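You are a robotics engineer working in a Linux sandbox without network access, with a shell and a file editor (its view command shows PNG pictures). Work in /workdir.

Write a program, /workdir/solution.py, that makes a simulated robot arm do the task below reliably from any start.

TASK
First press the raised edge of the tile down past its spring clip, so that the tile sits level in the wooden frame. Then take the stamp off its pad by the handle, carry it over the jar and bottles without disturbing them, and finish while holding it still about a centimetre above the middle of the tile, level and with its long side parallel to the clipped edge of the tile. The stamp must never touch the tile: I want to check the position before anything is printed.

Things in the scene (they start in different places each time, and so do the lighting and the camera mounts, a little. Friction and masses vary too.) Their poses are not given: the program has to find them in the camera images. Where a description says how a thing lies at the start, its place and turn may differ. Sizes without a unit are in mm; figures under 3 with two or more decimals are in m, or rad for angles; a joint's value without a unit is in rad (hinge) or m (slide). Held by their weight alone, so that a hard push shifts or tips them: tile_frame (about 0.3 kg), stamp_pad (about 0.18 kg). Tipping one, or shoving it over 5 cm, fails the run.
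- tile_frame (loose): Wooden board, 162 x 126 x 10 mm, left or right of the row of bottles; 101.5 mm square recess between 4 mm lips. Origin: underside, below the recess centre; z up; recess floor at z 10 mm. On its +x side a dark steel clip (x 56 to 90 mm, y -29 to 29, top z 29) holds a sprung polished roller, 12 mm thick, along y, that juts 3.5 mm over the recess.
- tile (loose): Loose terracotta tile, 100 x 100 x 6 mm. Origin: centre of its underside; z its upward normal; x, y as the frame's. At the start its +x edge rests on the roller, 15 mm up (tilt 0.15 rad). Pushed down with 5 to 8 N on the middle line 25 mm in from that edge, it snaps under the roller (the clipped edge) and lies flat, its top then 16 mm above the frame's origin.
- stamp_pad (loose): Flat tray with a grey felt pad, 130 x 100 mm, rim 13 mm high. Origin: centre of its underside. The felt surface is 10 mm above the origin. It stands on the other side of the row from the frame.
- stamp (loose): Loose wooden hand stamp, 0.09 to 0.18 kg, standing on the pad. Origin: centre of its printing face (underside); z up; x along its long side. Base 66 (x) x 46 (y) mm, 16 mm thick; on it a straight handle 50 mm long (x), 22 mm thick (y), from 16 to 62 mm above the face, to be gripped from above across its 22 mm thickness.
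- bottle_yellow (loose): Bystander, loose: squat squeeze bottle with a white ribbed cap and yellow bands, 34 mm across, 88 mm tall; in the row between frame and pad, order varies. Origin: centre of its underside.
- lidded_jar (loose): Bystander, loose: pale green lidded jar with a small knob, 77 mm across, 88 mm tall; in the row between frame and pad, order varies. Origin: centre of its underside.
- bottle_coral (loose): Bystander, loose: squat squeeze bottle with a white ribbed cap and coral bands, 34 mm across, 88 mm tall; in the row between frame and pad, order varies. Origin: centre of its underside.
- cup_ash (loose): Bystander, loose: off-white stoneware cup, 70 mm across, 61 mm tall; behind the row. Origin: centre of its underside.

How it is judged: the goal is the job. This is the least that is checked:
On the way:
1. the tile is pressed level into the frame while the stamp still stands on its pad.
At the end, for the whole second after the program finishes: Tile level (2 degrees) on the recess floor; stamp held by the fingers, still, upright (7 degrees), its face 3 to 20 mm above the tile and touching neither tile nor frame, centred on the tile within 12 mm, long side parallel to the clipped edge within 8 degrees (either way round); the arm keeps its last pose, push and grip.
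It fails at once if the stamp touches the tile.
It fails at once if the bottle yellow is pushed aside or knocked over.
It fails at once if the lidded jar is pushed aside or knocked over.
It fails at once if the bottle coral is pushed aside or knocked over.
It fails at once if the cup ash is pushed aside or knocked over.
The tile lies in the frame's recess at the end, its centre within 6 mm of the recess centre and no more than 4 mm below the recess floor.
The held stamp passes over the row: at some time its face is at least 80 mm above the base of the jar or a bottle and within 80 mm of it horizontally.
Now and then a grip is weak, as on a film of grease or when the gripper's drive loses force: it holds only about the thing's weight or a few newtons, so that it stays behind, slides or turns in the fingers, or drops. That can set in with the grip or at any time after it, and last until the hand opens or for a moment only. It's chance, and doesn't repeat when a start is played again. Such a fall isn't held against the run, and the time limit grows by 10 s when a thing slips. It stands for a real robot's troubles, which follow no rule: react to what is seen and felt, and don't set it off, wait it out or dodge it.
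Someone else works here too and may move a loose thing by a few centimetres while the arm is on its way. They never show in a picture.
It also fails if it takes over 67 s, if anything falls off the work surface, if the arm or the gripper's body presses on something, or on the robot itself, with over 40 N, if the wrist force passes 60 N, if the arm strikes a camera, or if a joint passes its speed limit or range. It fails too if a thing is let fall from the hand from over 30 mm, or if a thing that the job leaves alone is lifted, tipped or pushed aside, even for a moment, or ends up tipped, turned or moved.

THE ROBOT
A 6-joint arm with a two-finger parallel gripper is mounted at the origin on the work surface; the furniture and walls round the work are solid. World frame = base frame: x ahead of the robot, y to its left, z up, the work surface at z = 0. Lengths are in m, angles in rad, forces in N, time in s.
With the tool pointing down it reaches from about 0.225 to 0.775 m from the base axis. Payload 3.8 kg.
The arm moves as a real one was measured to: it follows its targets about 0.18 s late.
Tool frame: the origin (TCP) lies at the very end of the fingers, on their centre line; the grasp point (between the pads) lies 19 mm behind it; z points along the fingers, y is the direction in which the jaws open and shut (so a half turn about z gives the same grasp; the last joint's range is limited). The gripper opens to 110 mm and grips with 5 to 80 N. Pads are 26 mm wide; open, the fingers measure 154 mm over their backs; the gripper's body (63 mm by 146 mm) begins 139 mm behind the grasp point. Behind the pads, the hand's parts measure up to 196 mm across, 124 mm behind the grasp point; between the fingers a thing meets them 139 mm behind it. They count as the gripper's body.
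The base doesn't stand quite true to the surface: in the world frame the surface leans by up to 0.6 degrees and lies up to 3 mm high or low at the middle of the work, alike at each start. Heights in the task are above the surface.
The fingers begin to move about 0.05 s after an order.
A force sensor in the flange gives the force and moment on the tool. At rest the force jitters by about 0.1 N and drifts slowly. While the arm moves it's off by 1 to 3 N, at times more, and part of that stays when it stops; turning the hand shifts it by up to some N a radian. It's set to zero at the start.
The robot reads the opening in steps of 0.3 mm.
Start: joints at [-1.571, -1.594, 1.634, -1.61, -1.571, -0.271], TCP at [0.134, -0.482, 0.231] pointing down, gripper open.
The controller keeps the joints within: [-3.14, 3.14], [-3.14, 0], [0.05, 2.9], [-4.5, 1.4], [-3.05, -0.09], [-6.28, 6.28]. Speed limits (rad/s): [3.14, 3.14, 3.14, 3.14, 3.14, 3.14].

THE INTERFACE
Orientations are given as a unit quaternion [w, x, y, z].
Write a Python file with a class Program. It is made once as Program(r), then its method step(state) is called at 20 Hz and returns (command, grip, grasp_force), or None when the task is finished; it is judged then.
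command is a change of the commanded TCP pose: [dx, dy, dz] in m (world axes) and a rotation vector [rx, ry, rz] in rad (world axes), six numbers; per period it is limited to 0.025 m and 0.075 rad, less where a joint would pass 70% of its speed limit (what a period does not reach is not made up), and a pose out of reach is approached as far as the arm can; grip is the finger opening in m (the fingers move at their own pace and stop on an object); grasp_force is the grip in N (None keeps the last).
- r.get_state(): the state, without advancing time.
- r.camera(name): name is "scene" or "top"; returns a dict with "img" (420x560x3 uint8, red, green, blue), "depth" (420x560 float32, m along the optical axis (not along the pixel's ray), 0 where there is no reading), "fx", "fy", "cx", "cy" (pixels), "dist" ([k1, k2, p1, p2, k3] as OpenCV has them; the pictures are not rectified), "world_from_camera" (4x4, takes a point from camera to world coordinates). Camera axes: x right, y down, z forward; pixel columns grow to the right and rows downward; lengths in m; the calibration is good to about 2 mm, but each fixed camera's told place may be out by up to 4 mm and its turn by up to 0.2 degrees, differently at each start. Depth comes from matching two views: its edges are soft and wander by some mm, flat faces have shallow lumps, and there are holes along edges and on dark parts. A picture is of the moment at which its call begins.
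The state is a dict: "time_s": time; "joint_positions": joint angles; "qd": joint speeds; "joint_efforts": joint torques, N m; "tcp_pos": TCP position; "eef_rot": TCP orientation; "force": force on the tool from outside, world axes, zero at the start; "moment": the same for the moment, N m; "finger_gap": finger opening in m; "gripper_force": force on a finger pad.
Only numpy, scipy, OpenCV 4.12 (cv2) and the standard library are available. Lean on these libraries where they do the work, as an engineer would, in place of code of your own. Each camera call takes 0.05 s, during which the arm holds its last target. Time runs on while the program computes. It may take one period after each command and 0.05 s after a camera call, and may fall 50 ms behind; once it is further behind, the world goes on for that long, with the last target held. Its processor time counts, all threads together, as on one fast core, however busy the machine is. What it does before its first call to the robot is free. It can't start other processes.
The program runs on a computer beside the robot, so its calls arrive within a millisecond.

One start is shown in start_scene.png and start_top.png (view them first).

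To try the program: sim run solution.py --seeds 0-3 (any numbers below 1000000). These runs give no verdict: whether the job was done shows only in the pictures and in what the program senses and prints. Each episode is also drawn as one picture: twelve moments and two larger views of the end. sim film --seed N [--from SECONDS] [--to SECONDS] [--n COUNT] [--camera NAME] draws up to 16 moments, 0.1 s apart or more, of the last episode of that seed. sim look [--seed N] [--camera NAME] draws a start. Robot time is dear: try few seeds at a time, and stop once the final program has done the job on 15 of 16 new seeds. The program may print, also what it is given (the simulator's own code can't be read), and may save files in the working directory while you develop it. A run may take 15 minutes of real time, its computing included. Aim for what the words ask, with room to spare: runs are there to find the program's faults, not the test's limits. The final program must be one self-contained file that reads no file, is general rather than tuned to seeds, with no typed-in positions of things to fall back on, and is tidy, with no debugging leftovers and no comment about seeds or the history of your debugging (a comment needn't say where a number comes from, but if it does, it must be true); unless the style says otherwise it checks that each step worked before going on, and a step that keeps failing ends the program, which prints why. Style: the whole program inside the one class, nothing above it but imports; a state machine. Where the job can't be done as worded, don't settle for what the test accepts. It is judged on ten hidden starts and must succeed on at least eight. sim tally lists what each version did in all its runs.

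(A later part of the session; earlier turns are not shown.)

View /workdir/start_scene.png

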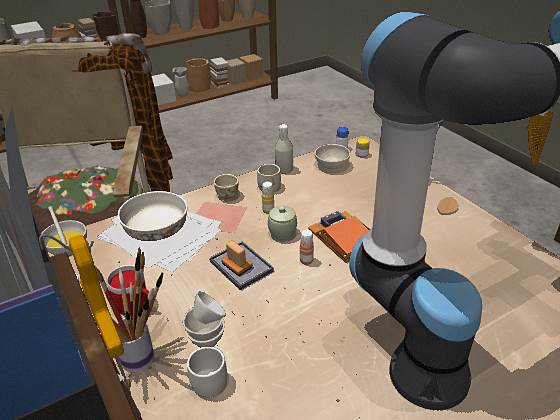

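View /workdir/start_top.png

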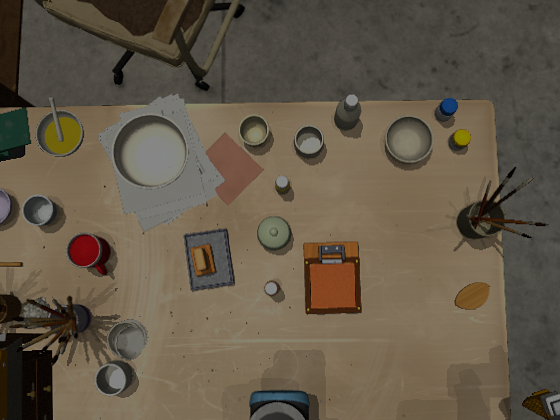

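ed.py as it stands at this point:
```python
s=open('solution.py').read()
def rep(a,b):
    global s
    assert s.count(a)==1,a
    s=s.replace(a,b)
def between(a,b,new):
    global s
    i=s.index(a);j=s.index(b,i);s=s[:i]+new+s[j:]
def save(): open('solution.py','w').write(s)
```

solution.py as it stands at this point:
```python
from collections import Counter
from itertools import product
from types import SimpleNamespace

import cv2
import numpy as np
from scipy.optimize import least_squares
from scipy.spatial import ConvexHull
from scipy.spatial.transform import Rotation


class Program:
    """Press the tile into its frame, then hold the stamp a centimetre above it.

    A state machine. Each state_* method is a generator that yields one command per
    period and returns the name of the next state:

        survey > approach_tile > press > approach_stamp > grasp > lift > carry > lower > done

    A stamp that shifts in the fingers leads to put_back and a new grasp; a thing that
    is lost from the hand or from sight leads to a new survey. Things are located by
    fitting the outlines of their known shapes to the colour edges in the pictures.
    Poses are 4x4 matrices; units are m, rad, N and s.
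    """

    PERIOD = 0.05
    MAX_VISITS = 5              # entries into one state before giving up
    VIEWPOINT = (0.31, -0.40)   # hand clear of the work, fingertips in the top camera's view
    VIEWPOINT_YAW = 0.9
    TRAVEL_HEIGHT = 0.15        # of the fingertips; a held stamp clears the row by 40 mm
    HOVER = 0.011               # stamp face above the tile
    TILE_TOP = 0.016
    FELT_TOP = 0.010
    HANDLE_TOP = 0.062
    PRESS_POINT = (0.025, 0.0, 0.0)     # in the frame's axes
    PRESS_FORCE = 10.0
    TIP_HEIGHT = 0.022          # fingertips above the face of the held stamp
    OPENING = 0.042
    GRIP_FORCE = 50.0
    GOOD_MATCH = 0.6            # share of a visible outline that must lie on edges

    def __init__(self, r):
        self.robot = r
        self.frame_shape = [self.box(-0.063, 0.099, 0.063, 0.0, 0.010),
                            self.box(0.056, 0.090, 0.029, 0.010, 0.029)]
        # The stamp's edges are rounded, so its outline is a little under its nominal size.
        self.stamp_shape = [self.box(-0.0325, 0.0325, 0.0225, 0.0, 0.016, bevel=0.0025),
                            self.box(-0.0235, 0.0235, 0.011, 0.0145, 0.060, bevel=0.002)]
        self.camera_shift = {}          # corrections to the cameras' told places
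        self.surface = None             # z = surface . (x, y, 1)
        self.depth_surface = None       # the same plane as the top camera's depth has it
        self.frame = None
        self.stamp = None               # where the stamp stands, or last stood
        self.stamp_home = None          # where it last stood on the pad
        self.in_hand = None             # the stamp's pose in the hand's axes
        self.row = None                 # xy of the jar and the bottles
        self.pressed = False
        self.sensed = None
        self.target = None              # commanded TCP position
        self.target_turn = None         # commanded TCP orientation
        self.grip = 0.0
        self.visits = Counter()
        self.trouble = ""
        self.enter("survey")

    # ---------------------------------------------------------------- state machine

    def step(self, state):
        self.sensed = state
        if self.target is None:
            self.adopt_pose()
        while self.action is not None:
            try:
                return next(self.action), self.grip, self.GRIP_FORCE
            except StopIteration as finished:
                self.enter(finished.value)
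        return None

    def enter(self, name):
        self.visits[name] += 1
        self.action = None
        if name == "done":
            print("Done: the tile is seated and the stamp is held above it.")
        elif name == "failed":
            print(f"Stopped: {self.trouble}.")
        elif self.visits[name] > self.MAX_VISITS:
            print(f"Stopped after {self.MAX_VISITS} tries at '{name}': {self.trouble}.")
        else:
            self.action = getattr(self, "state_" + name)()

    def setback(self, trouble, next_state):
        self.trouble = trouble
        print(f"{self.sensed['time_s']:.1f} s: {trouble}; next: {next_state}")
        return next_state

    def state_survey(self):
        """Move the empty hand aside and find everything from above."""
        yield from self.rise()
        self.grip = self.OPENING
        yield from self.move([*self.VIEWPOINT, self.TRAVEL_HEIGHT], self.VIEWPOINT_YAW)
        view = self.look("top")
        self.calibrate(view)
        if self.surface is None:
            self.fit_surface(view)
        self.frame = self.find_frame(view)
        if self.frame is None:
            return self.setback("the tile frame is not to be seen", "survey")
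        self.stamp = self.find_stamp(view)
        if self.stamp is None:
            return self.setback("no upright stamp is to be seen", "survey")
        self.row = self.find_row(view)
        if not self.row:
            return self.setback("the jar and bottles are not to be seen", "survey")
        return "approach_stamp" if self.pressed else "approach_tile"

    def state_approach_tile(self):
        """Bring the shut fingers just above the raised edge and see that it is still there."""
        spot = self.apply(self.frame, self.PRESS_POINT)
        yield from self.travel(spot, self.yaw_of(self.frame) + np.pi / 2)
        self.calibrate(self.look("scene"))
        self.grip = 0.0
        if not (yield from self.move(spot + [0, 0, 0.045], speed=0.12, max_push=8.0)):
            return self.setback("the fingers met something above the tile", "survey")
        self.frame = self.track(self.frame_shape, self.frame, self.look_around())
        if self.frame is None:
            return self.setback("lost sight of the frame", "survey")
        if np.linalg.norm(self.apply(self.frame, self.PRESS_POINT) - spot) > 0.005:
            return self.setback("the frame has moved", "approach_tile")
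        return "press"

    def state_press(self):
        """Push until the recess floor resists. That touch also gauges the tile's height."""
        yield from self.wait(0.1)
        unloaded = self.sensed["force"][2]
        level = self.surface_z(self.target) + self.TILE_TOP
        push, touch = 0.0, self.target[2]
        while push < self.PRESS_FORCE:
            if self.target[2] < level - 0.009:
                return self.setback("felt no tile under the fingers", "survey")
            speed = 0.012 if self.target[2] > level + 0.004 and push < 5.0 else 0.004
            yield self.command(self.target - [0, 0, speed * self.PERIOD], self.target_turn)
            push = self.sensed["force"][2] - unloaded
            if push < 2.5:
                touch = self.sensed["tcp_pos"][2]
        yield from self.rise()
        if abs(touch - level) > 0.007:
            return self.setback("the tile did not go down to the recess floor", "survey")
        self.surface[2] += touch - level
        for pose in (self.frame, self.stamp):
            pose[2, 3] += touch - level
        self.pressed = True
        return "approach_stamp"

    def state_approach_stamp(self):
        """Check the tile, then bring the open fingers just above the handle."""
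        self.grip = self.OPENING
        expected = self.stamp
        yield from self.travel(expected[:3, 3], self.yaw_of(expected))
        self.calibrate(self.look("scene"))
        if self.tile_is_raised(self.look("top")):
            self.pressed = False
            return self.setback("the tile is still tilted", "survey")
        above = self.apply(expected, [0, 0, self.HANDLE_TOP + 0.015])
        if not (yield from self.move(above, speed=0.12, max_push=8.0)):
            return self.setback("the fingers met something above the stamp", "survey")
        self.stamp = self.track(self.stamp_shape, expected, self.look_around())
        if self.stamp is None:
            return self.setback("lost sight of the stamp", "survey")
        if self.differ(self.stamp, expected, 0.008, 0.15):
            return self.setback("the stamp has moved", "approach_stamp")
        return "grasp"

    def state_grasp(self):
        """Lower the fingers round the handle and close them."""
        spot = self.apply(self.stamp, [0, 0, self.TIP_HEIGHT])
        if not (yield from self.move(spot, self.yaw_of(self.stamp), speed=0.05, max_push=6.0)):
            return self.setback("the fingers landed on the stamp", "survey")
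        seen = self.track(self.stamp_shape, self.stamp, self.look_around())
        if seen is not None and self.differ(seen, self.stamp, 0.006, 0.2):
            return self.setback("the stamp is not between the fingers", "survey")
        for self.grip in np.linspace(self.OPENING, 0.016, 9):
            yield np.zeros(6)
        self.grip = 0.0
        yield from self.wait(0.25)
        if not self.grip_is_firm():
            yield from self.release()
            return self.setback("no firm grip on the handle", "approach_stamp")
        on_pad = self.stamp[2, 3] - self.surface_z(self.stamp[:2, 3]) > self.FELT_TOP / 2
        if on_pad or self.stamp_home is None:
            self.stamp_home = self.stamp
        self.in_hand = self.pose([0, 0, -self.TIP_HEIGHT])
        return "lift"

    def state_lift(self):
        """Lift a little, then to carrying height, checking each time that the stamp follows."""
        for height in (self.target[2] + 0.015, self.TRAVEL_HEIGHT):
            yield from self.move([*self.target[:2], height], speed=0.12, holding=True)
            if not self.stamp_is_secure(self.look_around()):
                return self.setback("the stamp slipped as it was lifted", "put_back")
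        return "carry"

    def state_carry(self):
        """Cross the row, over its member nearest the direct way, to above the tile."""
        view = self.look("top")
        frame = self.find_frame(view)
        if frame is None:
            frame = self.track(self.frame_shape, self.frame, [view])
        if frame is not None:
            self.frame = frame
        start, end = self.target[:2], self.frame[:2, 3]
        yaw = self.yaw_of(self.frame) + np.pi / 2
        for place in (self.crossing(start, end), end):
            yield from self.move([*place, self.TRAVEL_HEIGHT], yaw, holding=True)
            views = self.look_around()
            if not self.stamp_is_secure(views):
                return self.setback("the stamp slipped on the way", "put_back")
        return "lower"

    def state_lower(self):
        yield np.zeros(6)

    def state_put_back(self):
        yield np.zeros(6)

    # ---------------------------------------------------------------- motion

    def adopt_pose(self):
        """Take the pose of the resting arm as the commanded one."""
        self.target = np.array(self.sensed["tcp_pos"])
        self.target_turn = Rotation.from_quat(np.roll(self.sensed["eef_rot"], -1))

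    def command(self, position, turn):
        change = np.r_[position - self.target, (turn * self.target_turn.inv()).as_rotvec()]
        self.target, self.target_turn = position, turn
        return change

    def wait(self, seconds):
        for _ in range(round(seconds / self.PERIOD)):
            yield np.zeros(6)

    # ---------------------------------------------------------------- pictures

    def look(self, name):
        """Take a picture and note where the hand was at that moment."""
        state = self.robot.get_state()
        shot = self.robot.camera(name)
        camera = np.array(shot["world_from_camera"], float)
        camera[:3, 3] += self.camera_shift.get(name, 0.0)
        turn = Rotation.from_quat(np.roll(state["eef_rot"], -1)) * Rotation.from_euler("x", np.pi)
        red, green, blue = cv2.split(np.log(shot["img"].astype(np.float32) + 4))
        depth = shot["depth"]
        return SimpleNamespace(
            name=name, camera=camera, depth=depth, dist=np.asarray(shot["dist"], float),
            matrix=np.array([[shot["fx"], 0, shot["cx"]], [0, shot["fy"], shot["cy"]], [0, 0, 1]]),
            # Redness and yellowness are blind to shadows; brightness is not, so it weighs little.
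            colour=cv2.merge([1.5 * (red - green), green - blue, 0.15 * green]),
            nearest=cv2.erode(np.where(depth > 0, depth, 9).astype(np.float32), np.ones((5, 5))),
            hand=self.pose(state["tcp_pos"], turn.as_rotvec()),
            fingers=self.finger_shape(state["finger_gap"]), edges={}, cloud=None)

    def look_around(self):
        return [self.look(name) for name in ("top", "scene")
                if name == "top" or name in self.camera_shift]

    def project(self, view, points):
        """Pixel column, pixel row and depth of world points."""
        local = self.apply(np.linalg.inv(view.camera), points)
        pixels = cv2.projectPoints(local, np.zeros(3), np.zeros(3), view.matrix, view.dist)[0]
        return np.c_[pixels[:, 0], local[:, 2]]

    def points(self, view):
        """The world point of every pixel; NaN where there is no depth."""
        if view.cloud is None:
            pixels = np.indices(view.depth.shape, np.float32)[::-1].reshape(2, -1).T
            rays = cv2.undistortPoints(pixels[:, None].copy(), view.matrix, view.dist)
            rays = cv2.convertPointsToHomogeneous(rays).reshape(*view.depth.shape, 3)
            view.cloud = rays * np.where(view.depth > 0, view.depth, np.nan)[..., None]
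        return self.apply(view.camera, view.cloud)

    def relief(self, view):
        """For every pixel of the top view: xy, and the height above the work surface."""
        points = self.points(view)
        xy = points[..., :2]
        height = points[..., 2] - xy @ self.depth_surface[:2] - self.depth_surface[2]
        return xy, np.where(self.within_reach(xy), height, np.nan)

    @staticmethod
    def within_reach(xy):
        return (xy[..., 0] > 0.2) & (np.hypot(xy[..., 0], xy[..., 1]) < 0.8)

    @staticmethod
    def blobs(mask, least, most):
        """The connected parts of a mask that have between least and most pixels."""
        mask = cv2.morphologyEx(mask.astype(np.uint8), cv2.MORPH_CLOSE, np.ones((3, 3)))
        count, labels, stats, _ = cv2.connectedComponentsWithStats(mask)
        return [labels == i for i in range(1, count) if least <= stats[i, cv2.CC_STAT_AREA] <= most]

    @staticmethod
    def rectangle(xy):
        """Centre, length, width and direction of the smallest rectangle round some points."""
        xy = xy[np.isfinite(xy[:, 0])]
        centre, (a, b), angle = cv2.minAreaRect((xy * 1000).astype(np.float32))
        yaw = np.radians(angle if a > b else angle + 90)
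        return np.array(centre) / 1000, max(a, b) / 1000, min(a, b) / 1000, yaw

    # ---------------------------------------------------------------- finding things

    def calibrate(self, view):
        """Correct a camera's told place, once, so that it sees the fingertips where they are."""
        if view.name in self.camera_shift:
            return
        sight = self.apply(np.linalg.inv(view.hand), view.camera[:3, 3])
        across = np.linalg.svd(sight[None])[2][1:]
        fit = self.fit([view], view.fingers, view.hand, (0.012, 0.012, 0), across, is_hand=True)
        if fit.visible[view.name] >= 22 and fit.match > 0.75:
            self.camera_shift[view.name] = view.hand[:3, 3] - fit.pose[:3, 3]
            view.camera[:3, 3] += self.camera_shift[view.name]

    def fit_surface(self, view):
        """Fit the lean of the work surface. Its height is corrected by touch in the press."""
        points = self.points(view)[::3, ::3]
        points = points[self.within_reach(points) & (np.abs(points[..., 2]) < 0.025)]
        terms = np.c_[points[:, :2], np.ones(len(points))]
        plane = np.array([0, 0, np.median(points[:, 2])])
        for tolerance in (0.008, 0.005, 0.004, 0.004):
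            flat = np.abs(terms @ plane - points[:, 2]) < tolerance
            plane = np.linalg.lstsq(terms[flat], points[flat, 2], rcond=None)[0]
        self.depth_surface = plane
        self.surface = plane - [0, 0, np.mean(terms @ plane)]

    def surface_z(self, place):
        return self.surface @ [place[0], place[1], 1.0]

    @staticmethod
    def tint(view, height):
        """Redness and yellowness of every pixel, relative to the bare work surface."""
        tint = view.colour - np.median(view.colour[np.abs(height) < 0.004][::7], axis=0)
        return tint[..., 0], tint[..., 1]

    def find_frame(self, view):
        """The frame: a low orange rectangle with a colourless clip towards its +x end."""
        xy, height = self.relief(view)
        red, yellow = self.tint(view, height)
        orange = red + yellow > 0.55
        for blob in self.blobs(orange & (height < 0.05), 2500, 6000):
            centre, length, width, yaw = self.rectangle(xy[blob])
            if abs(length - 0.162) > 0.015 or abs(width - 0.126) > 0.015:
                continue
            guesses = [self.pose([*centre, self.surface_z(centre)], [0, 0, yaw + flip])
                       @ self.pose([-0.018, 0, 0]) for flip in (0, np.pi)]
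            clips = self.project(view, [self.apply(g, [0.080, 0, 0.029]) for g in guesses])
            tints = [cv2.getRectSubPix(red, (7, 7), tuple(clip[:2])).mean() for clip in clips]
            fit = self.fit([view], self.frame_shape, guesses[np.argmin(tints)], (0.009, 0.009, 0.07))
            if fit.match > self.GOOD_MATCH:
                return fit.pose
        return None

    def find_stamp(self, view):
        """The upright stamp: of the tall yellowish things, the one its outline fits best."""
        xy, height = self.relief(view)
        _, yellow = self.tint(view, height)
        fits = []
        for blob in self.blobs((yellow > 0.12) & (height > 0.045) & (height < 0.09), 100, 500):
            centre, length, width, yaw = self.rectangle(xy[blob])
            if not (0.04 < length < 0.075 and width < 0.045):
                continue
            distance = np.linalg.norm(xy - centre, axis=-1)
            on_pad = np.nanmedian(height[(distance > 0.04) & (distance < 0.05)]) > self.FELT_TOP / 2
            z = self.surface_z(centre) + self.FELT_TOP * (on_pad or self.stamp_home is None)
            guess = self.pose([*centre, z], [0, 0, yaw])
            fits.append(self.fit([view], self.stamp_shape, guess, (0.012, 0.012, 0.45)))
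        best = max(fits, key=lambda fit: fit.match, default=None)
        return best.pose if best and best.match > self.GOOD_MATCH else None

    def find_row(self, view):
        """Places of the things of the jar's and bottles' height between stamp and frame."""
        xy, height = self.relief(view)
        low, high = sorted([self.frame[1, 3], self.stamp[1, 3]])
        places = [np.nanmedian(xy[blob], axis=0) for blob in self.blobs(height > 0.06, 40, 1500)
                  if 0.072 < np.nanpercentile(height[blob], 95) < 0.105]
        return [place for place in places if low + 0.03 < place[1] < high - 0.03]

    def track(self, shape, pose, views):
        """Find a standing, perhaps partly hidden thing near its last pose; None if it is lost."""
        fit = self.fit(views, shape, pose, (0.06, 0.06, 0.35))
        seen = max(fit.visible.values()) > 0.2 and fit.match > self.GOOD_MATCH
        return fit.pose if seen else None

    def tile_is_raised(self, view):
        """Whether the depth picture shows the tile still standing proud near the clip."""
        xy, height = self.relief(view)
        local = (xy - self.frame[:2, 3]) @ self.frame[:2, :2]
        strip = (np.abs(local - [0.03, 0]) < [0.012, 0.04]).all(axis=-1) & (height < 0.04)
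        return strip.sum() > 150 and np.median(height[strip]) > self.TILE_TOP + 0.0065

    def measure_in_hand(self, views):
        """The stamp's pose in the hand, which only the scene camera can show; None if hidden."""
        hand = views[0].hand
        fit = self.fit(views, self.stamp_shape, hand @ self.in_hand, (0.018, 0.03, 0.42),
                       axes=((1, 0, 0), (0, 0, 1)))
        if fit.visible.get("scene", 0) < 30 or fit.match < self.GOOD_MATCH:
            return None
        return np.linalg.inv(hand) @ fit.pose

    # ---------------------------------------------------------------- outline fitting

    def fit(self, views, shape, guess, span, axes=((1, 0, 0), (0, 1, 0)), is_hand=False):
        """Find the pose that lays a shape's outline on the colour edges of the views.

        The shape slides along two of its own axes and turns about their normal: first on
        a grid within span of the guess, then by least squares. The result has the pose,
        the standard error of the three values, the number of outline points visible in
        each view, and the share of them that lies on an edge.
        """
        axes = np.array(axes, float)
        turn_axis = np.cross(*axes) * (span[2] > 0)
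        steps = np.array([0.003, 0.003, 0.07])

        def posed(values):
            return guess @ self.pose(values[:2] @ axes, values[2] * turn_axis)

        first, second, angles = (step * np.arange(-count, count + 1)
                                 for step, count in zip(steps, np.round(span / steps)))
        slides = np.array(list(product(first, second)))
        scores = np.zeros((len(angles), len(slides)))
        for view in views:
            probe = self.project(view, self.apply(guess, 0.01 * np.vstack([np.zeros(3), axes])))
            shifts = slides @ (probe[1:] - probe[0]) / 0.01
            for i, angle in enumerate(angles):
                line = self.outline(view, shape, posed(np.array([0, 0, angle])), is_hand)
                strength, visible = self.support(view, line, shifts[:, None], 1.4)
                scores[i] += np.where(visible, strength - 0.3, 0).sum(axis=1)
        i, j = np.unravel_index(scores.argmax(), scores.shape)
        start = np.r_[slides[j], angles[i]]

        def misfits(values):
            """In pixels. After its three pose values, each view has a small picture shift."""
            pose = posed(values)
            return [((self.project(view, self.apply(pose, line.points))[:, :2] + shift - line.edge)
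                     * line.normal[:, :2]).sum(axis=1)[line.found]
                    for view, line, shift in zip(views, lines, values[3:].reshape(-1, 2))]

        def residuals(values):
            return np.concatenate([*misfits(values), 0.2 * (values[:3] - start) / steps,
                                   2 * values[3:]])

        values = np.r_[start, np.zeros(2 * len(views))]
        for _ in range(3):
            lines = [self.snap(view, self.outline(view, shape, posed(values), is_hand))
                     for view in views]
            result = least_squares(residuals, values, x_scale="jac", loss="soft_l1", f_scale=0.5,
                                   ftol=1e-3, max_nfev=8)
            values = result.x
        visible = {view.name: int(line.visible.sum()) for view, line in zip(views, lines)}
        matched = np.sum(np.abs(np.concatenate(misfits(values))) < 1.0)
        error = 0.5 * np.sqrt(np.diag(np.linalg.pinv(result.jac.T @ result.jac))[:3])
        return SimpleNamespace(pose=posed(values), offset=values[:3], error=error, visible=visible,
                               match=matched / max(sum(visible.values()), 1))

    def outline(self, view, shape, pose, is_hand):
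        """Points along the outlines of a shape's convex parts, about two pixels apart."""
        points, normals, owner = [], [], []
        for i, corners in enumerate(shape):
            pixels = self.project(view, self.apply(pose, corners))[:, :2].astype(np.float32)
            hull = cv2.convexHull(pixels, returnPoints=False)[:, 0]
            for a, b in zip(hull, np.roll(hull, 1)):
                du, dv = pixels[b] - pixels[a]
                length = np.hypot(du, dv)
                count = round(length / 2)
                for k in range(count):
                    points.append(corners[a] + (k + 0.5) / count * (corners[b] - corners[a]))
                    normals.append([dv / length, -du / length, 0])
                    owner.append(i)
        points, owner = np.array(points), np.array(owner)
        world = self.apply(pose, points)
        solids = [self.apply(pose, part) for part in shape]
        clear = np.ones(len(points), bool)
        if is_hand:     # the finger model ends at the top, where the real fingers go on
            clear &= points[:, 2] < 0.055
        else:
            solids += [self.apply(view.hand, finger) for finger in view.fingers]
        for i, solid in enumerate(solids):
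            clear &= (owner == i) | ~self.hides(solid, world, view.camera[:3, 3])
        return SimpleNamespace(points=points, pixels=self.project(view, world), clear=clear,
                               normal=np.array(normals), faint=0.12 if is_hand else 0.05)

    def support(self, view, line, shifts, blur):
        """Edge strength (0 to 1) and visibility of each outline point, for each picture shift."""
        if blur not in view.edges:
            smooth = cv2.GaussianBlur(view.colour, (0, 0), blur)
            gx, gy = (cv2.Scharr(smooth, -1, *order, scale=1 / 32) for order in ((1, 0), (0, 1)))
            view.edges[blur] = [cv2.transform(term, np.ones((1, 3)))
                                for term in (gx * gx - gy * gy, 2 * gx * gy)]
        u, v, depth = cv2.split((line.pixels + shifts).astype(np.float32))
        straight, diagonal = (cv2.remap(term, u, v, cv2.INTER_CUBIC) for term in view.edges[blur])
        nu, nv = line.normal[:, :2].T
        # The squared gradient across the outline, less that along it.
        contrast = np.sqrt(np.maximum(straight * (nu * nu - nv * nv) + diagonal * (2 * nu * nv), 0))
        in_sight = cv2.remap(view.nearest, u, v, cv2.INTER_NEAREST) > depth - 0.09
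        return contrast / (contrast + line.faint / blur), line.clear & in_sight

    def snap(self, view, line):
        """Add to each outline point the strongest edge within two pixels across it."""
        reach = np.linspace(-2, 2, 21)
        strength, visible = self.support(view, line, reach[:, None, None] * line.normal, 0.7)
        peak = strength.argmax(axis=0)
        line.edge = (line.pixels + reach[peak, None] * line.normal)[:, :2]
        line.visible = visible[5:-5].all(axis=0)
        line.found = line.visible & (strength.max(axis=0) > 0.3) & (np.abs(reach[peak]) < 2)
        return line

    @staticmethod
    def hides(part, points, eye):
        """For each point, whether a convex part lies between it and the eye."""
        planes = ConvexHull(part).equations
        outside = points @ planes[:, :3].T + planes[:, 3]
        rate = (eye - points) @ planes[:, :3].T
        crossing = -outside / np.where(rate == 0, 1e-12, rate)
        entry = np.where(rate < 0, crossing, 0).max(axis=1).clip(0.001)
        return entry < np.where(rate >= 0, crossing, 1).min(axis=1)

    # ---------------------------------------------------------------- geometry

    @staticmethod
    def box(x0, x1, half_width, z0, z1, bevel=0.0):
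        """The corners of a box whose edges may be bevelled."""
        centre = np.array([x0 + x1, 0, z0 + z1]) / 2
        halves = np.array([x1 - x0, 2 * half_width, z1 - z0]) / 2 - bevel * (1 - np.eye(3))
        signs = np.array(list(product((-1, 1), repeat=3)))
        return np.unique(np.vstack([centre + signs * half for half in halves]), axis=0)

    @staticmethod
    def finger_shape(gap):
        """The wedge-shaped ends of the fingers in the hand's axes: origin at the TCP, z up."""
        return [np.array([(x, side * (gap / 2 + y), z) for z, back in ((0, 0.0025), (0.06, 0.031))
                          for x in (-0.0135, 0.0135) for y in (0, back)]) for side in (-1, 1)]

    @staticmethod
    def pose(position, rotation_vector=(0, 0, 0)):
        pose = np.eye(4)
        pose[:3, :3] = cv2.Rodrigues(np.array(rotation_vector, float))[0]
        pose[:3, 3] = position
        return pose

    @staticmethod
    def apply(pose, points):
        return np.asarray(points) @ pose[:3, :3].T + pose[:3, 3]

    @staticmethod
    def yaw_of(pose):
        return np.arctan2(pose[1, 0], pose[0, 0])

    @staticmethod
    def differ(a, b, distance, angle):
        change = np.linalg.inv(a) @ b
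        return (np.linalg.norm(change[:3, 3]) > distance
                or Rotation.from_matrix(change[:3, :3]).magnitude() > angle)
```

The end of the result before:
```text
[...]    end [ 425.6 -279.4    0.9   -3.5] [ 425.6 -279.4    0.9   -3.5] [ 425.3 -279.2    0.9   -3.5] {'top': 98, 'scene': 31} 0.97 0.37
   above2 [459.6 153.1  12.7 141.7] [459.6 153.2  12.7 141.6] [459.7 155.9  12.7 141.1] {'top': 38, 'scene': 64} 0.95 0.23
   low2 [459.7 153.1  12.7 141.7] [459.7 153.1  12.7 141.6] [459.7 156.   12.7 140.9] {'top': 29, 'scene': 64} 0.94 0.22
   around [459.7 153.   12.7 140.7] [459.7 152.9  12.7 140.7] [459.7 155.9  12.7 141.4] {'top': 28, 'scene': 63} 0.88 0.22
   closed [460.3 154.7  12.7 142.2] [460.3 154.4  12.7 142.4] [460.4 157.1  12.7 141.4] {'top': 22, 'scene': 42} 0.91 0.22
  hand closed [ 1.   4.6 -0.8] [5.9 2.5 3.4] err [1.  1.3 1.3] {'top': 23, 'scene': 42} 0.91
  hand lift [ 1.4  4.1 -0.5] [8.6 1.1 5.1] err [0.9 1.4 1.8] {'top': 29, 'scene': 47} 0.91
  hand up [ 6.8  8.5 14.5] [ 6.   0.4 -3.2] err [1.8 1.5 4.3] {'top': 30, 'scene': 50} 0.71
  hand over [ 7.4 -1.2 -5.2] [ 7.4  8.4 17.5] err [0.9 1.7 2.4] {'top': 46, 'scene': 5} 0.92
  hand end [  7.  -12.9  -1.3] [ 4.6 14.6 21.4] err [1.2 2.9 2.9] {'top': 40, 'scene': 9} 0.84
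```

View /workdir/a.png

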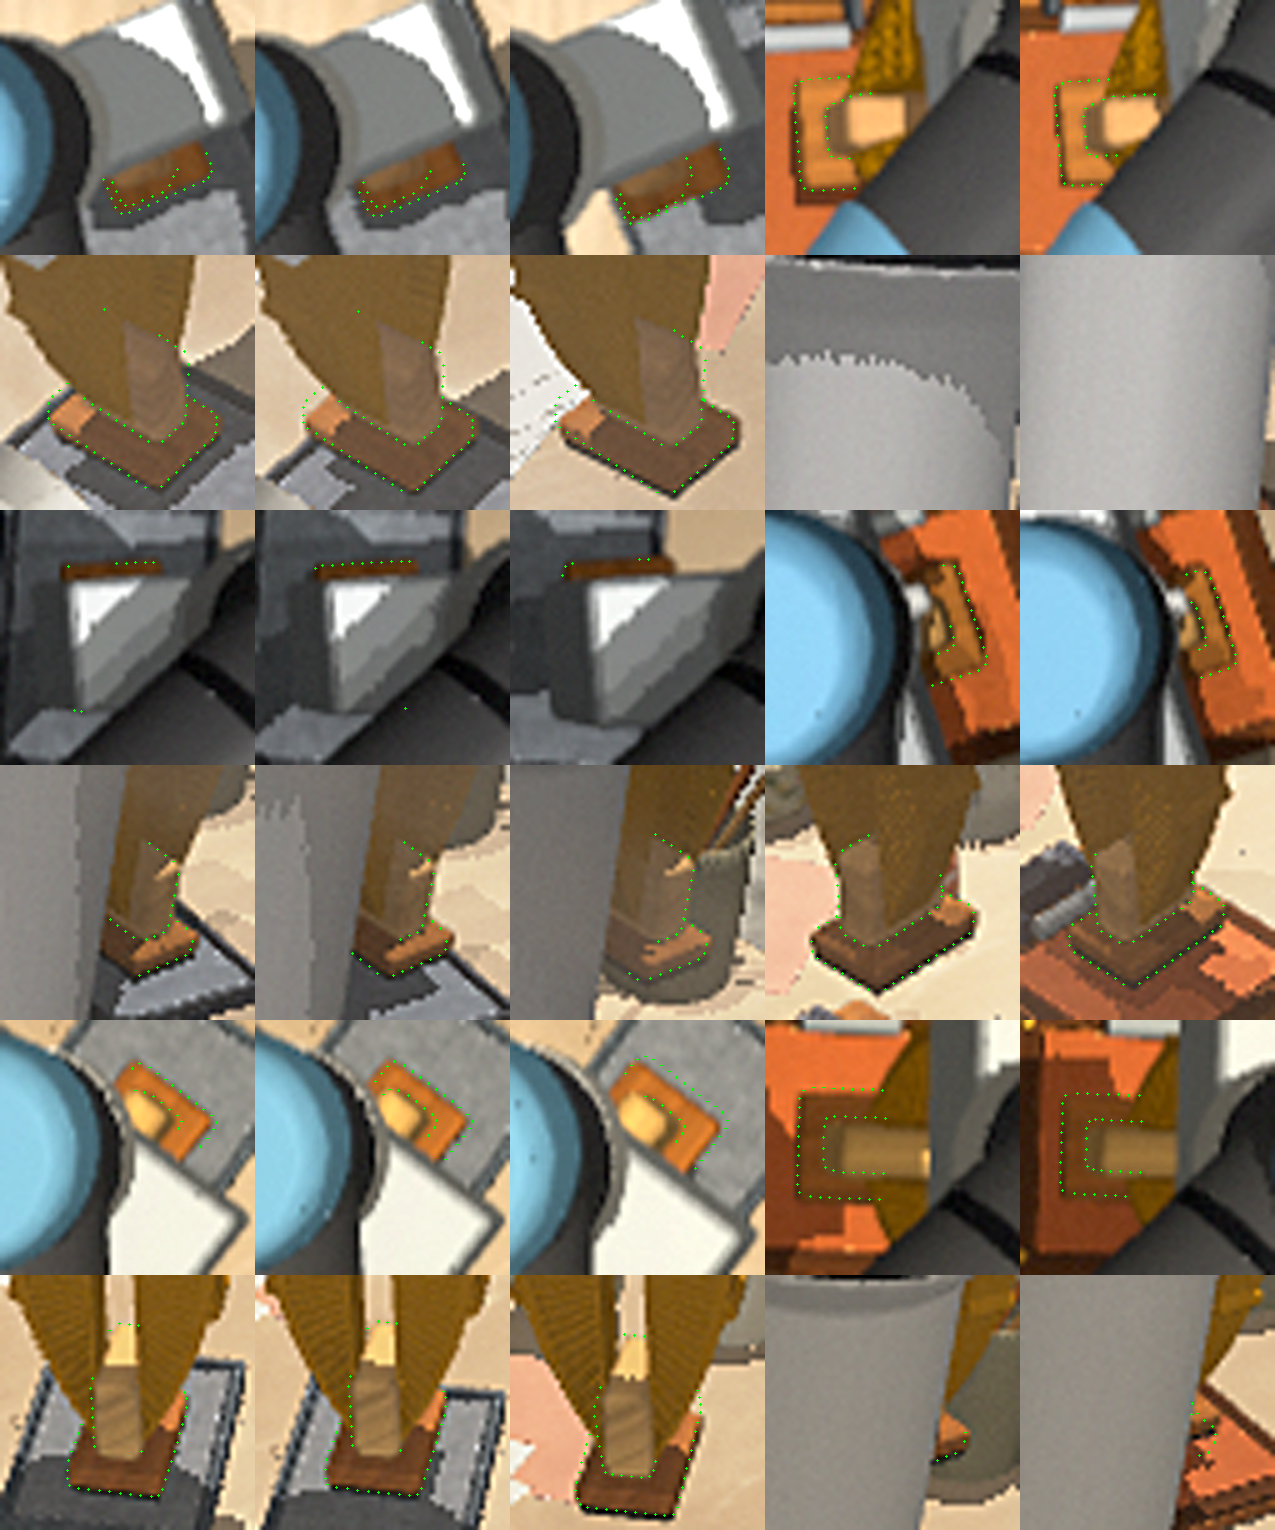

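```bash
cd /workdir; python3 - <<'E'
from ed import *
between("    def state_survey","    # ---------------------------------------------------------------- pictures",'''    def state_survey(self):
        """Move the empty hand aside and find everything from above."""
        yield from self.rise()
        self.grip = self.OPENING
        yield from self.travel(self.VIEWPOINT, self.VIEWPOINT_YAW)
        view = self.look("top")
        self.calibrate(view)
        self.fit_surface(view)
        self.frame = self.find_frame(view)
        if self.frame is None:
            return self.setback("the tile frame is not to be seen", "survey")
        self.stamp = self.find_stamp(view)
        if self.stamp is None:
            return self.setback("no upright stamp is to be seen", "survey")
        if not self.fingers_have_room(view):
            return self.setback("there is no room for the fingers beside the stamp", "survey")
        self.row = self.find_row(view) or self.row
        if not self.row:
            return self.setback("the jar and bottles are not to be seen", "survey")
        if self.is_on_tile(self.stamp[:2, 3]):
            print("Warning: the stamp has fallen onto the tile and may have marked it.")
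        return "approach_stamp" if self.pressed else "approach_tile"

    def state_approach_tile(self):
        """Bring the shut fingers just above the raised edge and see that it is still there."""
        spot = self.apply(self.frame, self.PRESS_POINT)
        yield from self.travel(spot, self.yaw_of(self.frame) + np.pi / 2)
        self.calibrate(self.look("scene"))
        self.grip = 0.0
        yield from self.move(spot + [0, 0, 0.04])
        self.frame = self.track(self.frame_shape, self.frame)
        if self.frame is None:
            return self.setback("lost sight of the frame", "survey")
        if np.linalg.norm(self.apply(self.frame, self.PRESS_POINT) - spot) > 0.006:
            return self.setback("the frame has moved", "approach_tile")
        return "press"

    def state_press(self):
        """Push until the recess floor resists. That touch also gauges the tile's height."""
        level = self.surface_z(self.target) + self.TILE_TOP
        touch = yield from self.feel_down(level - 0.008, self.PRESS_FORCE, slow_below=level + 0.003)
        yield from self.rise()
        if touch is None:
            return self.setback("felt no tile under the fingers", "survey")
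        if touch > level + 0.007:
            return self.setback("the tile did not go down to the recess floor", "survey")
        self.surface[2] += touch - level
        for pose in (self.frame, self.stamp):
            pose[2, 3] += touch - level
        self.pressed = True
        return "approach_stamp"

    def state_approach_stamp(self):
        """Check the tile, then bring the open fingers just above the handle."""
        self.grip = self.OPENING
        expected = self.stamp
        yield from self.travel(expected[:3, 3], self.yaw_of(expected))
        self.calibrate(self.look("scene"))
        if self.stamp_home is None and self.tile_is_raised(self.look("top")):
            self.pressed = False
            return self.setback("the tile is still tilted", "survey")
        yield from self.move(self.apply(expected, [0, 0, self.HANDLE_TOP + 0.012]))
        self.stamp = self.track(self.stamp_shape, expected)
        if self.stamp is None:
            return self.setback("lost sight of the stamp", "survey")
        if self.differ(self.stamp, expected, 0.008, 0.15):
            return self.setback("the stamp has moved", "approach_stamp")
        return "grasp"

    def state_grasp(self):
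        """Lower the fingers round the handle and close them."""
        top = self.apply(self.stamp, [0, 0, self.HANDLE_TOP])
        yield from self.move(top + [0, 0, 0.005], self.yaw_of(self.stamp))
        if (yield from self.feel_down(top[2] - 0.007, self.TOUCH_FORCE)) is not None:
            return self.setback("the fingers landed on the stamp", "survey")
        yield from self.move(self.apply(self.stamp, [0, 0, self.TIP_HEIGHT]))
        for opening in np.linspace(self.OPENING, 0.0, 12):
            self.grip = opening
            yield np.zeros(6)
        if not self.grip_is_firm():
            yield from self.release()
            return self.setback("no firm grip on the handle", "approach_stamp")
        if self.stamp_home is None:
            self.stamp_home = self.stamp
        self.in_hand = self.pose([0, 0, -self.TIP_HEIGHT])
        self.sightings = []
        return "lift"

    def state_lift(self):
        """Lift the stamp, turn it to the tile's direction and see how it sits in the fingers."""
        yield from self.move([*self.target[:2], self.TRAVEL_HEIGHT], speed=0.1, holding=True)
        if self.grip_is_firm():
            yield from self.move(self.target, self.yaw_of(self.frame) + np.pi / 2)
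        if not self.stamp_is_secure():
            return self.setback("the stamp slipped as it was lifted", "put_back")
        return "carry"

    def state_carry(self):
        """Go over the row to above the tile, checking the stamp at both places."""
        self.row = self.find_row(self.look("top")) or self.row
        tile = self.frame[:2, 3]
        for place in (self.crossing(self.target[:2], tile), tile):
            yield from self.travel(place, self.yaw_of(self.frame) + np.pi / 2, speed=0.2)
            if not self.stamp_is_secure():
                return self.setback("the stamp slipped on the way", "put_back")
        return "lower"

    def state_lower(self):
        """Find the frame once more and bring the stamp down to its place above the tile."""
        yield from self.rise()
        frame = self.track(self.frame_shape, self.frame)
        if frame is None:
            yield from self.travel(self.stamp_home[:2, 3], speed=0.2)
            frame = self.find_frame(self.look("top"))
        if frame is None:
            return self.setback("lost sight of the frame", "lower")
        self.frame = frame
        goal, yaw = self.hover_pose()
        if np.linalg.norm(goal[:2] - self.target[:2]) > 0.01:
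            yield from self.travel(goal, yaw, speed=0.2)
        yield from self.move(goal, yaw, speed=0.08, holding=True)
        return "verify"

    def state_verify(self):
        """Check that neither the stamp nor the frame moved on the way down."""
        if not self.stamp_is_secure():
            return self.setback("the stamp slipped above the tile", "put_back")
        frame = self.track(self.frame_shape, self.frame)
        if frame is None or self.differ(frame, self.frame, 0.005, 0.05):
            return self.setback("the frame has moved", "lower")
        yield np.zeros(6)
        if not self.grip_is_firm():
            return self.setback("the grip gave way above the tile", "put_back")
        return "done"

    def state_put_back(self):
        """Stand a badly held stamp on its pad again and let go, ready for a fresh grip."""
        home = self.stamp_home
        over_pad = np.linalg.norm(self.target[:2] - home[:2, 3]) < 0.015
        if self.stamp_is_held() and (not over_pad or self.target[2] > self.TRAVEL_HEIGHT - 0.01):
            yield from self.travel(home[:2, 3], self.yaw_of(home), speed=0.2)
        if not self.stamp_is_held():
            yield from self.release()
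            return self.setback("the hand is empty", "approach_stamp" if over_pad else "survey")
        lowest_safe = home[2, 3] + self.HANDLE_TOP      # however far the stamp has slid
        if self.target[2] > lowest_safe:
            yield from self.move([*self.target[:2], lowest_safe], speed=0.1)
        if self.stamp_is_held():
            yield from self.feel_down(home[2, 3] + self.TIP_HEIGHT - 0.004, self.TOUCH_FORCE)
        yield from self.release()
        self.stamp = home
        return "approach_stamp"

    # ---------------------------------------------------------------- the held stamp

    def stamp_is_held(self):
        return 0.015 < self.sensed["finger_gap"] < 0.027

    def grip_is_firm(self):
        return self.stamp_is_held() and self.sensed["gripper_force"] > self.GRIP_FORCE / 2

    def stamp_is_secure(self):
        """Whether the grip feels firm and, if the scene camera can tell, the stamp is in place."""
        if not self.grip_is_firm():
            return False
        view = self.look("scene")
        fit = self.fit([view], self.stamp_shape, view.hand @ self.in_hand, (0.018, 0.03, 0.42),
                       axes=((1, 0, 0), (0, 0, 1)))
        if fit.visible < 35 or fit.match < self.GOOD_MATCH:
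            return True
        self.sightings.append(fit.offset)
        return bool((np.abs(fit.offset) < [0.008, 0.006, 0.08]).all())

    def hover_pose(self):
        """The TCP position and yaw that hold the stamp over the middle of the tile."""
        yaw = self.nearest_yaw(self.yaw_of(self.frame) + np.pi / 2)
        along, up, _ = self.sightings[-1] if self.sightings else np.zeros(3)
        face = self.apply(self.frame, [0, 0, self.TILE_TOP + self.HOVER])
        return face - [along * np.cos(yaw), along * np.sin(yaw), up - self.TIP_HEIGHT], yaw

    def crossing(self, start, end):
        """A place over the member of the row that is nearest the direct way."""
        member = min(self.row, key=lambda p: np.linalg.norm(p - start) + np.linalg.norm(p - end))
        return member + np.clip((start + end) / 2 - member, [-0.03, 0], [0.03, 0.02])

    # ---------------------------------------------------------------- motion

    def command(self, position, turn):
        """The change that makes a pose the commanded one."""
        change = np.r_[position - self.target, (turn * self.target_turn.inv()).as_rotvec()]
        self.target, self.target_turn = position, turn
        return change

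    def wait(self, seconds):
        for _ in range(round(seconds / self.PERIOD)):
            yield np.zeros(6)

    def release(self):
        self.grip = self.OPENING
        yield from self.wait(0.35)

    def nearest_yaw(self, yaw):
        """Of the hand directions that give the same grasp, the nearest to the present one."""
        present = self.yaw_of(self.target_turn.as_matrix())
        return present + (yaw - present + np.pi / 2) % np.pi - np.pi / 2

    def move(self, position, yaw=None, speed=0.16, holding=False):
        """Go smoothly along a line, pointing down, and settle. If holding, stop when the grip fails."""
        start, start_turn = self.target, self.target_turn
        way, twist = np.array(position) - start, np.zeros(3)
        if yaw is not None:
            turn = Rotation.from_euler("xz", [np.pi, self.nearest_yaw(yaw)])
            twist = (turn * start_turn.inv()).as_rotvec()
        length = np.linalg.norm(way)
        duration = max(length / speed, 2.5 * np.sqrt(length), np.linalg.norm(twist) / 0.8, 0.1)
        for t in np.linspace(0, 1, round(duration / self.PERIOD) + 1)[1:]:
            if holding and not self.grip_is_firm():
                return
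            share = t ** 3 * (10 - 15 * t + 6 * t * t)
            yield self.command(start + share * way, Rotation.from_rotvec(share * twist) * start_turn)
        yield from self.wait(0.25)

    def rise(self):
        if self.target[2] < self.TRAVEL_HEIGHT - 0.005:
            yield from self.move([*self.target[:2], self.TRAVEL_HEIGHT])

    def travel(self, place, yaw=None, speed=0.25):
        """Go to above a place at a height that clears the row."""
        yield from self.rise()
        for _ in range(2):
            yield from self.move([*place[:2], self.TRAVEL_HEIGHT], yaw, speed)
            position, turn = self.tcp_pose(self.sensed)
            if (np.linalg.norm(position - self.target) < 0.002
                    and (turn * self.target_turn.inv()).magnitude() < 0.01):
                return
            # The controller cut some commands short: count from where the arm really is.
            yield from self.wait(0.3)
            self.target, self.target_turn = self.tcp_pose(self.sensed)

    def feel_down(self, lowest, force, slow_below=0.0):
        """Creep down until something pushes back; the height of the touch, or None."""
        unloaded = self.sensed["force"][2]
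        touch = self.sensed["tcp_pos"][2]
        while self.target[2] > lowest:
            speed = 0.012 if self.target[2] > slow_below else 0.004
            yield self.command(self.target - [0, 0, speed * self.PERIOD], self.target_turn)
            push = self.sensed["force"][2] - unloaded
            if push < 2.5:
                touch = self.sensed["tcp_pos"][2]
            elif push > force:
                yield self.command(np.r_[self.target[:2], touch], self.target_turn)
                return touch
        return None

''')
rep("self.adopt_pose()","self.target, self.target_turn = self.tcp_pose(state)")
rep("    TIP_HEIGHT =","    TOUCH_FORCE = 5.0\n    TIP_HEIGHT =")
rep('''        turn = Rotation.from_quat(np.roll(state["eef_rot"], -1)) * Rotation.from_euler("x", np.pi)
''','''        position, turn = self.tcp_pose(state)
''')
rep('self.pose(state["tcp_pos"], turn.as_rotvec())','self.pose(position, (turn * Rotation.from_euler("x", np.pi)).as_rotvec())')
rep('''    @staticmethod
    def apply(''','''    @staticmethod
    def tcp_pose(state):
        return np.array(state["tcp_pos"]), Rotation.from_quat(np.roll(state["eef_rot"], -1))

    @staticmethod
    def apply(''')
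between("    def look_around","    def project","")
rep("if view.name in self.camera_shift:","if view.name in self.camera_shift or self.grip != self.OPENING:")
rep("fit.visible[view.name] >= 22","fit.visible >= 20")
rep("        self.surface = plane - ","        if self.surface is None:\n            self.surface = plane - ")
between("            distance = np.linalg.norm(xy - centre","            fits.append",'''            distance = np.linalg.norm(xy - centre, axis=-1)
            around = np.nanmedian(height[(distance > 0.04) & (distance < 0.05)])
            if self.is_on_tile(centre):
                support = self.TILE_TOP
            elif self.stamp_home is None or around > self.FELT_TOP / 2:
                support = self.FELT_TOP
            else:
                support = 0.0
            guess = self.pose([*centre, self.surface_z(centre) + support], [0, 0, yaw])
''')
between("        low, high = sorted","    def tile_is_raised",'''        stamp = self.stamp if self.stamp_home is None else self.stamp_home
        low, high = sorted([self.frame[1, 3], stamp[1, 3]])
        middle = (self.frame[0, 3] + stamp[0, 3]) / 2
        places = [np.median(xy[blob & (height > 0)], axis=0)
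                  for blob in self.blobs(height > 0.06, 40, 1500)
                  if 0.072 < np.nanpercentile(height[blob], 95) < 0.105]
        return [p for p in places if low + 0.05 < p[1] < high - 0.05 and abs(p[0] - middle) < 0.2]

    def track(self, shape, pose):
        """Find a standing, perhaps partly hidden thing near its last pose; None if it is lost."""
        names = ("top", "scene") if "scene" in self.camera_shift else ("top",)
        fit = self.fit([self.look(name) for name in names], shape, pose, (0.06, 0.06, 0.35))
        return fit.pose if fit.visible >= 18 and fit.match > self.GOOD_MATCH else None

    def is_on_tile(self, place):
        return np.abs((place - self.frame[:2, 3]) @ self.frame[:2, :2]).max() < 0.05

    def fingers_have_room(self, view):
        """Whether the space that the open fingers take beside the handle is free."""
        xy, height = self.relief(view)
        along, across = np.abs((xy - self.stamp[:2, 3]) @ self.stamp[:2, :2]).transpose(2, 0, 1)
        return np.sum((along < 0.014) & (across > 0.028) & (across < 0.046) & (height > 0.06)) < 15

''')
between("    def measure_in_hand","    # ------","")
between("        start = np.r_[slides[j]","    def outline",'''        starts = {(*slides[j], angles[i]), (0, 0, 0)}
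        fits = [self.refine(views, shape, posed, np.array(start), is_hand) for start in starts]
        return max(fits, key=lambda fit: fit.visible * (fit.match - 0.5))

    def refine(self, views, shape, posed, start, is_hand):
        """Pull an outline onto the nearest edges by robust least squares."""
        def misfits(values):
            """In pixels. The three pose values are followed by a small shift for each picture."""
            pose = posed(values)
            return np.concatenate([
                ((self.project(view, self.apply(pose, line.points))[:, :2] + shift - line.edge)
                 * line.normal[:, :2]).sum(axis=1)[line.found]
                for view, line, shift in zip(views, lines, values[3:].reshape(-1, 2))])

        def residuals(values):
            return np.r_[misfits(values), 0.2 * (values[:3] - start) / self.GRID, 2 * values[3:]]

        values = np.r_[start, np.zeros(2 * len(views))]
        for _ in range(3):
            lines = [self.snap(view, self.outline(view, shape, posed(values), is_hand))
                     for view in views]
            values = least_squares(residuals, values, x_scale="jac", loss="soft_l1", f_scale=0.5,
                                   ftol=1e-3, max_nfev=8).x
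        visible = sum(line.visible.sum() for line in lines)
        match = np.sum(np.abs(misfits(values)) < 1.0) / max(visible, 1)
        return SimpleNamespace(pose=posed(values), offset=values[:3], visible=visible, match=match)

''')
rep("        steps = np.array([0.003, 0.003, 0.07])\n","")
rep("zip(steps, np.round(span / steps))","zip(self.GRID, np.round(span / self.GRID))")
rep("    GOOD_MATCH =","    GRID = np.array([0.003, 0.003, 0.07])   # steps of the coarse search for a pose\n    GOOD_MATCH =")
rep('''the standard error of the three values, the number of outline points visible in
        each view, and the share of them that lies on an edge.''','''its offset from the guess, the number of visible outline points, and the share of
        them that lies on an edge.''')
rep("survey > approach_tile > press > approach_stamp > grasp > lift > carry > lower > done","survey > approach_tile > press > approach_stamp > grasp > lift > carry > lower > verify")
save()
E
cat > devtail.py <<'E'

import pickle as _pk, time as _t
Base=Program
np.set_printoptions(precision=1,suppress=True,linewidth=200)
class Rec:
    def __init__(s,r): s.r=r;s.sh=[];s.tag=''
    def get_state(s): s.st=s.r.get_state();return s.st
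    def camera(s,n): c=s.r.camera(n);s.sh.append((s.tag,n,s.st,c));return c
class Program(Base):
    def __init__(s,r): s.log=[];super().__init__(Rec(r))
    def enter(s,n):
        s.robot.tag=n
        if s.sensed: print(f"[{s.sensed['time_s']:.1f}] {n}",s.sensed['tcp_pos']*1e3,round(s.sensed['finger_gap']*1e3,1),round(s.sensed['gripper_force']))
        super().enter(n)
    def fit(s,views,shape,*a,**k):
        f=super().fit(views,shape,*a,**k)
        print('     ','frame' if shape is s.frame_shape else ('HELD' if 'axes' in k else 'stamp') if shape is s.stamp_shape else 'cal',''.join(v.name[0] for v in views),f.offset*[1e3,1e3,57.3],f.visible,round(f.match,2));return f
    def step(s,st):
        s.log.append((s.robot.tag,st));o=super().step(st)
        if o is None:
            print('surface',s.surface*1e3,'frame',s.frame[:3,3]*1e3,s.camera_shift.keys())
            h=int(s.robot.sh[0][3]['world_from_camera'][0,3]*1e6);print('id',h)
            for i in range(0,len(s.robot.sh),20): _pk.dump(s.robot.sh[i:i+20],open(f'data/e{h}_{i//20}.pkl','wb'))
            _pk.dump((s.log,{k:getattr(s,k) for k in('camera_shift','surface','depth_surface','frame','stamp','stamp_home','row')}),open(f'data/l{h}.pkl','wb'))
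        return o
E
cat solution.py devtail.py > dev.py; sim run dev.py --seeds 2-5
```

```text
seed 2: ran (25.22 s, 1.27 s of it while the program computed)
  peaks (forces smoothed over 0.04 s; joint_speed as a share of its limit): {'wrist_N': 13.06, 'joint_speed': 0.68}
  printed:
          cal t [-2.7 -0.8  0. ] 33 1.0
          frame t [0.  0.  0.3] 165 0.94
          stamp t [-11.   12.4  10.5] 75 0.36
          stamp t [-1.  -2.3  2.3] 83 0.81
          stamp t [-1.9 13.  -9.7] 49 0.43
          stamp t [ 15.7  -8.9 -16.8] 41 0.46
          stamp t [ 1.2 -2.4  4.4] 66 0.42
    [1.4] approach_tile [ 309.5 -400.2  150.2] 41.9 0
          cal s [-2.1 -5.6  0. ] 28 0.89
          frame ts [-0.9 -1.4 -0.1] 101 0.87
    [4.7] press [ 522.1 -141.3   40.1] 0.5 0
    [8.9] approach_stamp [ 522.3 -141.4  149.3] 0.5 0
          stamp ts [-0.  -3.2 -0.8] 79 0.99
    [12.1] grasp [436.8 230.3  86.5] 41.9 0
    [15.1] lift [437.7 227.3  33.8] 19.8 50
          HELD s [-1.   2.5  0. ] 53 0.94
    [18.6] carry [437.6 227.3 149.9] 19.8 50
          HELD s [-1.5  1.3 -1. ] 43 0.95
          HELD s [-3.3  2.7 -6.5] 22 0.91
    [21.6] lower [ 497.2 -147.3  149.9] 19.8 50
          frame ts [ 0.3 -0.1  0.3] 132 0.88
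    [23.5] verify [ 497.1 -146.5   48.4] 19.8 50
          HELD s [-0.4  3.2 -3.5] 17 0.94
          frame ts [ 0.  -0.   0.1] 113 0.91
    [23.9] done [ 497.1 -146.5   48.2] 19.8 50
    Done: the tile is seated and the stamp is held above it.
    surface [0.4 3.3 0.9] frame [ 497.4 -147.4    0.6] dict_keys(['top', 'scene'])
    id 436265
seed 3: ran (24.36 s, 1.06 s of it while the program computed)
  peaks (forces smoothed over 0.04 s; joint_speed as a share of its limit): {'wrist_N': 13.08, 'joint_speed': 0.62}
  printed:
          cal t [-3.1  4.  -0. ] 32 1.0
          frame t [ 0.6 -0.1  0.1] 165 0.94
          stamp t [-11.1  12.1  21.9] 76 0.36
          stamp t [ 0.4  2.6 -2. ] 83 0.81
          stamp t [ -5.3  10.8 -39.4] 51 0.49
    [1.4] approach_tile [ 309.5 -400.2  150.2] 41.9 0
          cal s [-2.6  1.8  0. ] 5 1.0
          frame t [-0.9 -0.3 -0. ] 72 0.9
    [4.5] press [ 431.2 -123.3   40.8] 0.5 0
    [8.6] approach_stamp [ 431.3 -123.4  149.3] 0.5 0
          cal s [-1.7  2.4 -0. ] 50 1.0
          stamp ts [-0.7  1.8  0.6] 99 0.95
    [11.6] grasp [444.5 221.8  85.4] 41.9 0
    [14.6] lift [444.8 219.9  32.7] 20.0 50
          HELD s [ 0.2  2.7 -0.9] 58 0.81
    [17.9] carry [444.8 219.9 149.9] 20.0 50
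          HELD s [-0.1  2.6 -0.4] 46 0.96
          HELD s [0. 0. 0.] 0 0.0
    [20.7] lower [ 405.5 -121.7  149.9] 20.0 50
          frame ts [ 0.5 -1.2 -0. ] 144 0.94
    [22.6] verify [ 405.6 -123.4   47.4] 20.0 50
          HELD s [11.5  7.6 -4.9] 8 0.62
          frame ts [-0.   0.   0.2] 141 0.96
    [23.1] done [ 405.7 -123.4   47.2] 20.0 50
    Done: the tile is seated and the stamp is held above it.
    surface [-2.3 -0.3  1.8] frame [ 405.8 -123.5    0.9] dict_keys(['top', 'scene'])
    id 451733
seed 4: ran (25.3 s, 1.15 s of it while the program computed)
  peaks (forces smoothed over 0.04 s; joint_speed as a share of its limit): {'wrist_N': 12.81, 'joint_speed': 0.64}
  printed:
          cal t [ 4.9  1.7 -0. ] 34 1.0
          frame t [-0.4 -0.4 -0.4] 170 0.94
          stamp t [  1.9  -7.3 -10.7] 84 0.8
          stamp t [ 1.1 -9.3 11.4] 67 0.63
    [1.4] approach_tile [ 309.5 -400.2  150.2] 41.9 0
          cal s [-0.6  0.  -0. ] 51 0.86
          frame ts [-0.6  0.2  0.4] 168 0.92
    [5.6] press [489.8 195.5  40.9] 0.5 0
    [9.8] approach_stamp [490.  195.5 149.3] 0.5 0
          stamp ts [ 0.4  0.8 -2.5] 18 0.83
    [12.8] grasp [ 468.3 -245.6   85.2] 41.9 0
    [15.8] lift [ 467.8 -246.2   32.6] 20.0 50
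          HELD s [0. 0. 0.] 0 0.0
    [18.7] carry [ 467.7 -246.2  149.9] 20.0 50
          HELD s [-0.   2.5 -2.3] 50 0.92
          HELD s [ 0.4  1.6 -0.8] 49 0.9
    [21.6] lower [464.8 189.3 149.9] 20.0 50
          frame ts [0.5 0.1 0. ] 220 0.96
    [23.5] verify [465.3 189.7  48.6] 20.0 50
          HELD s [ 0.4 -0.4 -0.4] 54 0.94
          frame ts [-0.3  0.2 -0.1] 182 0.96
    [24.0] done [465.3 189.7  48.4] 20.0 50
    Done: the tile is seated and the stamp is held above it.
    surface [-3.2  1.4  2.4] frame [465.4 190.1   1.1] dict_keys(['top', 'scene'])
    id 453434
seed 5: ran (24.03 s, 1.03 s of it while the program computed)
  peaks (forces smoothed over 0.04 s; joint_speed as a share of its limit): {'wrist_N': 12.81, 'joint_speed': 0.63}
  printed:
          cal t [ 1.   0.9 -0. ] 33 1.0
          frame t [-0.2 -0.2  0.3] 163 0.9
          stamp t [-11.3  12.2  17. ] 72 0.5
          stamp t [-2.   2.  -5.4] 81 0.83
          stamp t [11.9  2.6  4.9] 75 0.41
    [1.4] approach_tile [ 309.5 -400.2  150.2] 41.9 0
          cal s [-12. -12.  -0.] 0 0.0
          frame t [-1.1 -0.9 -0.1] 69 0.81
    [4.5] press [ 554.6 -286.2   39.8] 0.5 0
    [8.4] approach_stamp [ 554.7 -286.3  149.3] 0.5 0
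          cal s [ 2.6  3.7 -0. ] 52 1.0
          stamp ts [-0.8 -0.1  0.6] 73 1.0
    [11.3] grasp [479.3 129.3  86.3] 41.9 0
    [14.3] lift [478.7 129.   33.6] 20.0 50
          HELD s [-1.1  0.1 -1.7] 51 0.88
    [17.4] carry [478.5 129.  149.9] 20.0 50
          HELD s [-0.9 -0.3 -0.4] 44 0.98
          HELD s [0. 0. 0.] 0 0.0
    [20.4] lower [ 528.5 -284.1  149.8] 20.0 50
          frame ts [ 0.1 -0.3  0.1] 113 0.79
    [22.3] verify [ 528.7 -284.    49.9] 20.0 50
          HELD s [0. 0. 0.] 0 0.0
          frame ts [-0.1  0.1  0.1] 100 0.82
    [22.7] done [ 528.7 -284.1   49.7] 20.0 50
    Done: the tile is seated and the stamp is held above it.
    surface [-0.7  2.5  1.6] frame [ 528.7 -285.     0.5] dict_keys(['top', 'scene'])
    id 427318
seed 2 drawn, picture: /workdir/pics/film_16_2.png
seed 3 drawn, picture: /workdir/pics/film_16_3.png
seed 4 drawn, picture: /workdir/pics/film_16_4.png
seed 5 drawn, picture: /workdir/pics/film_16_5.png
4 run
```

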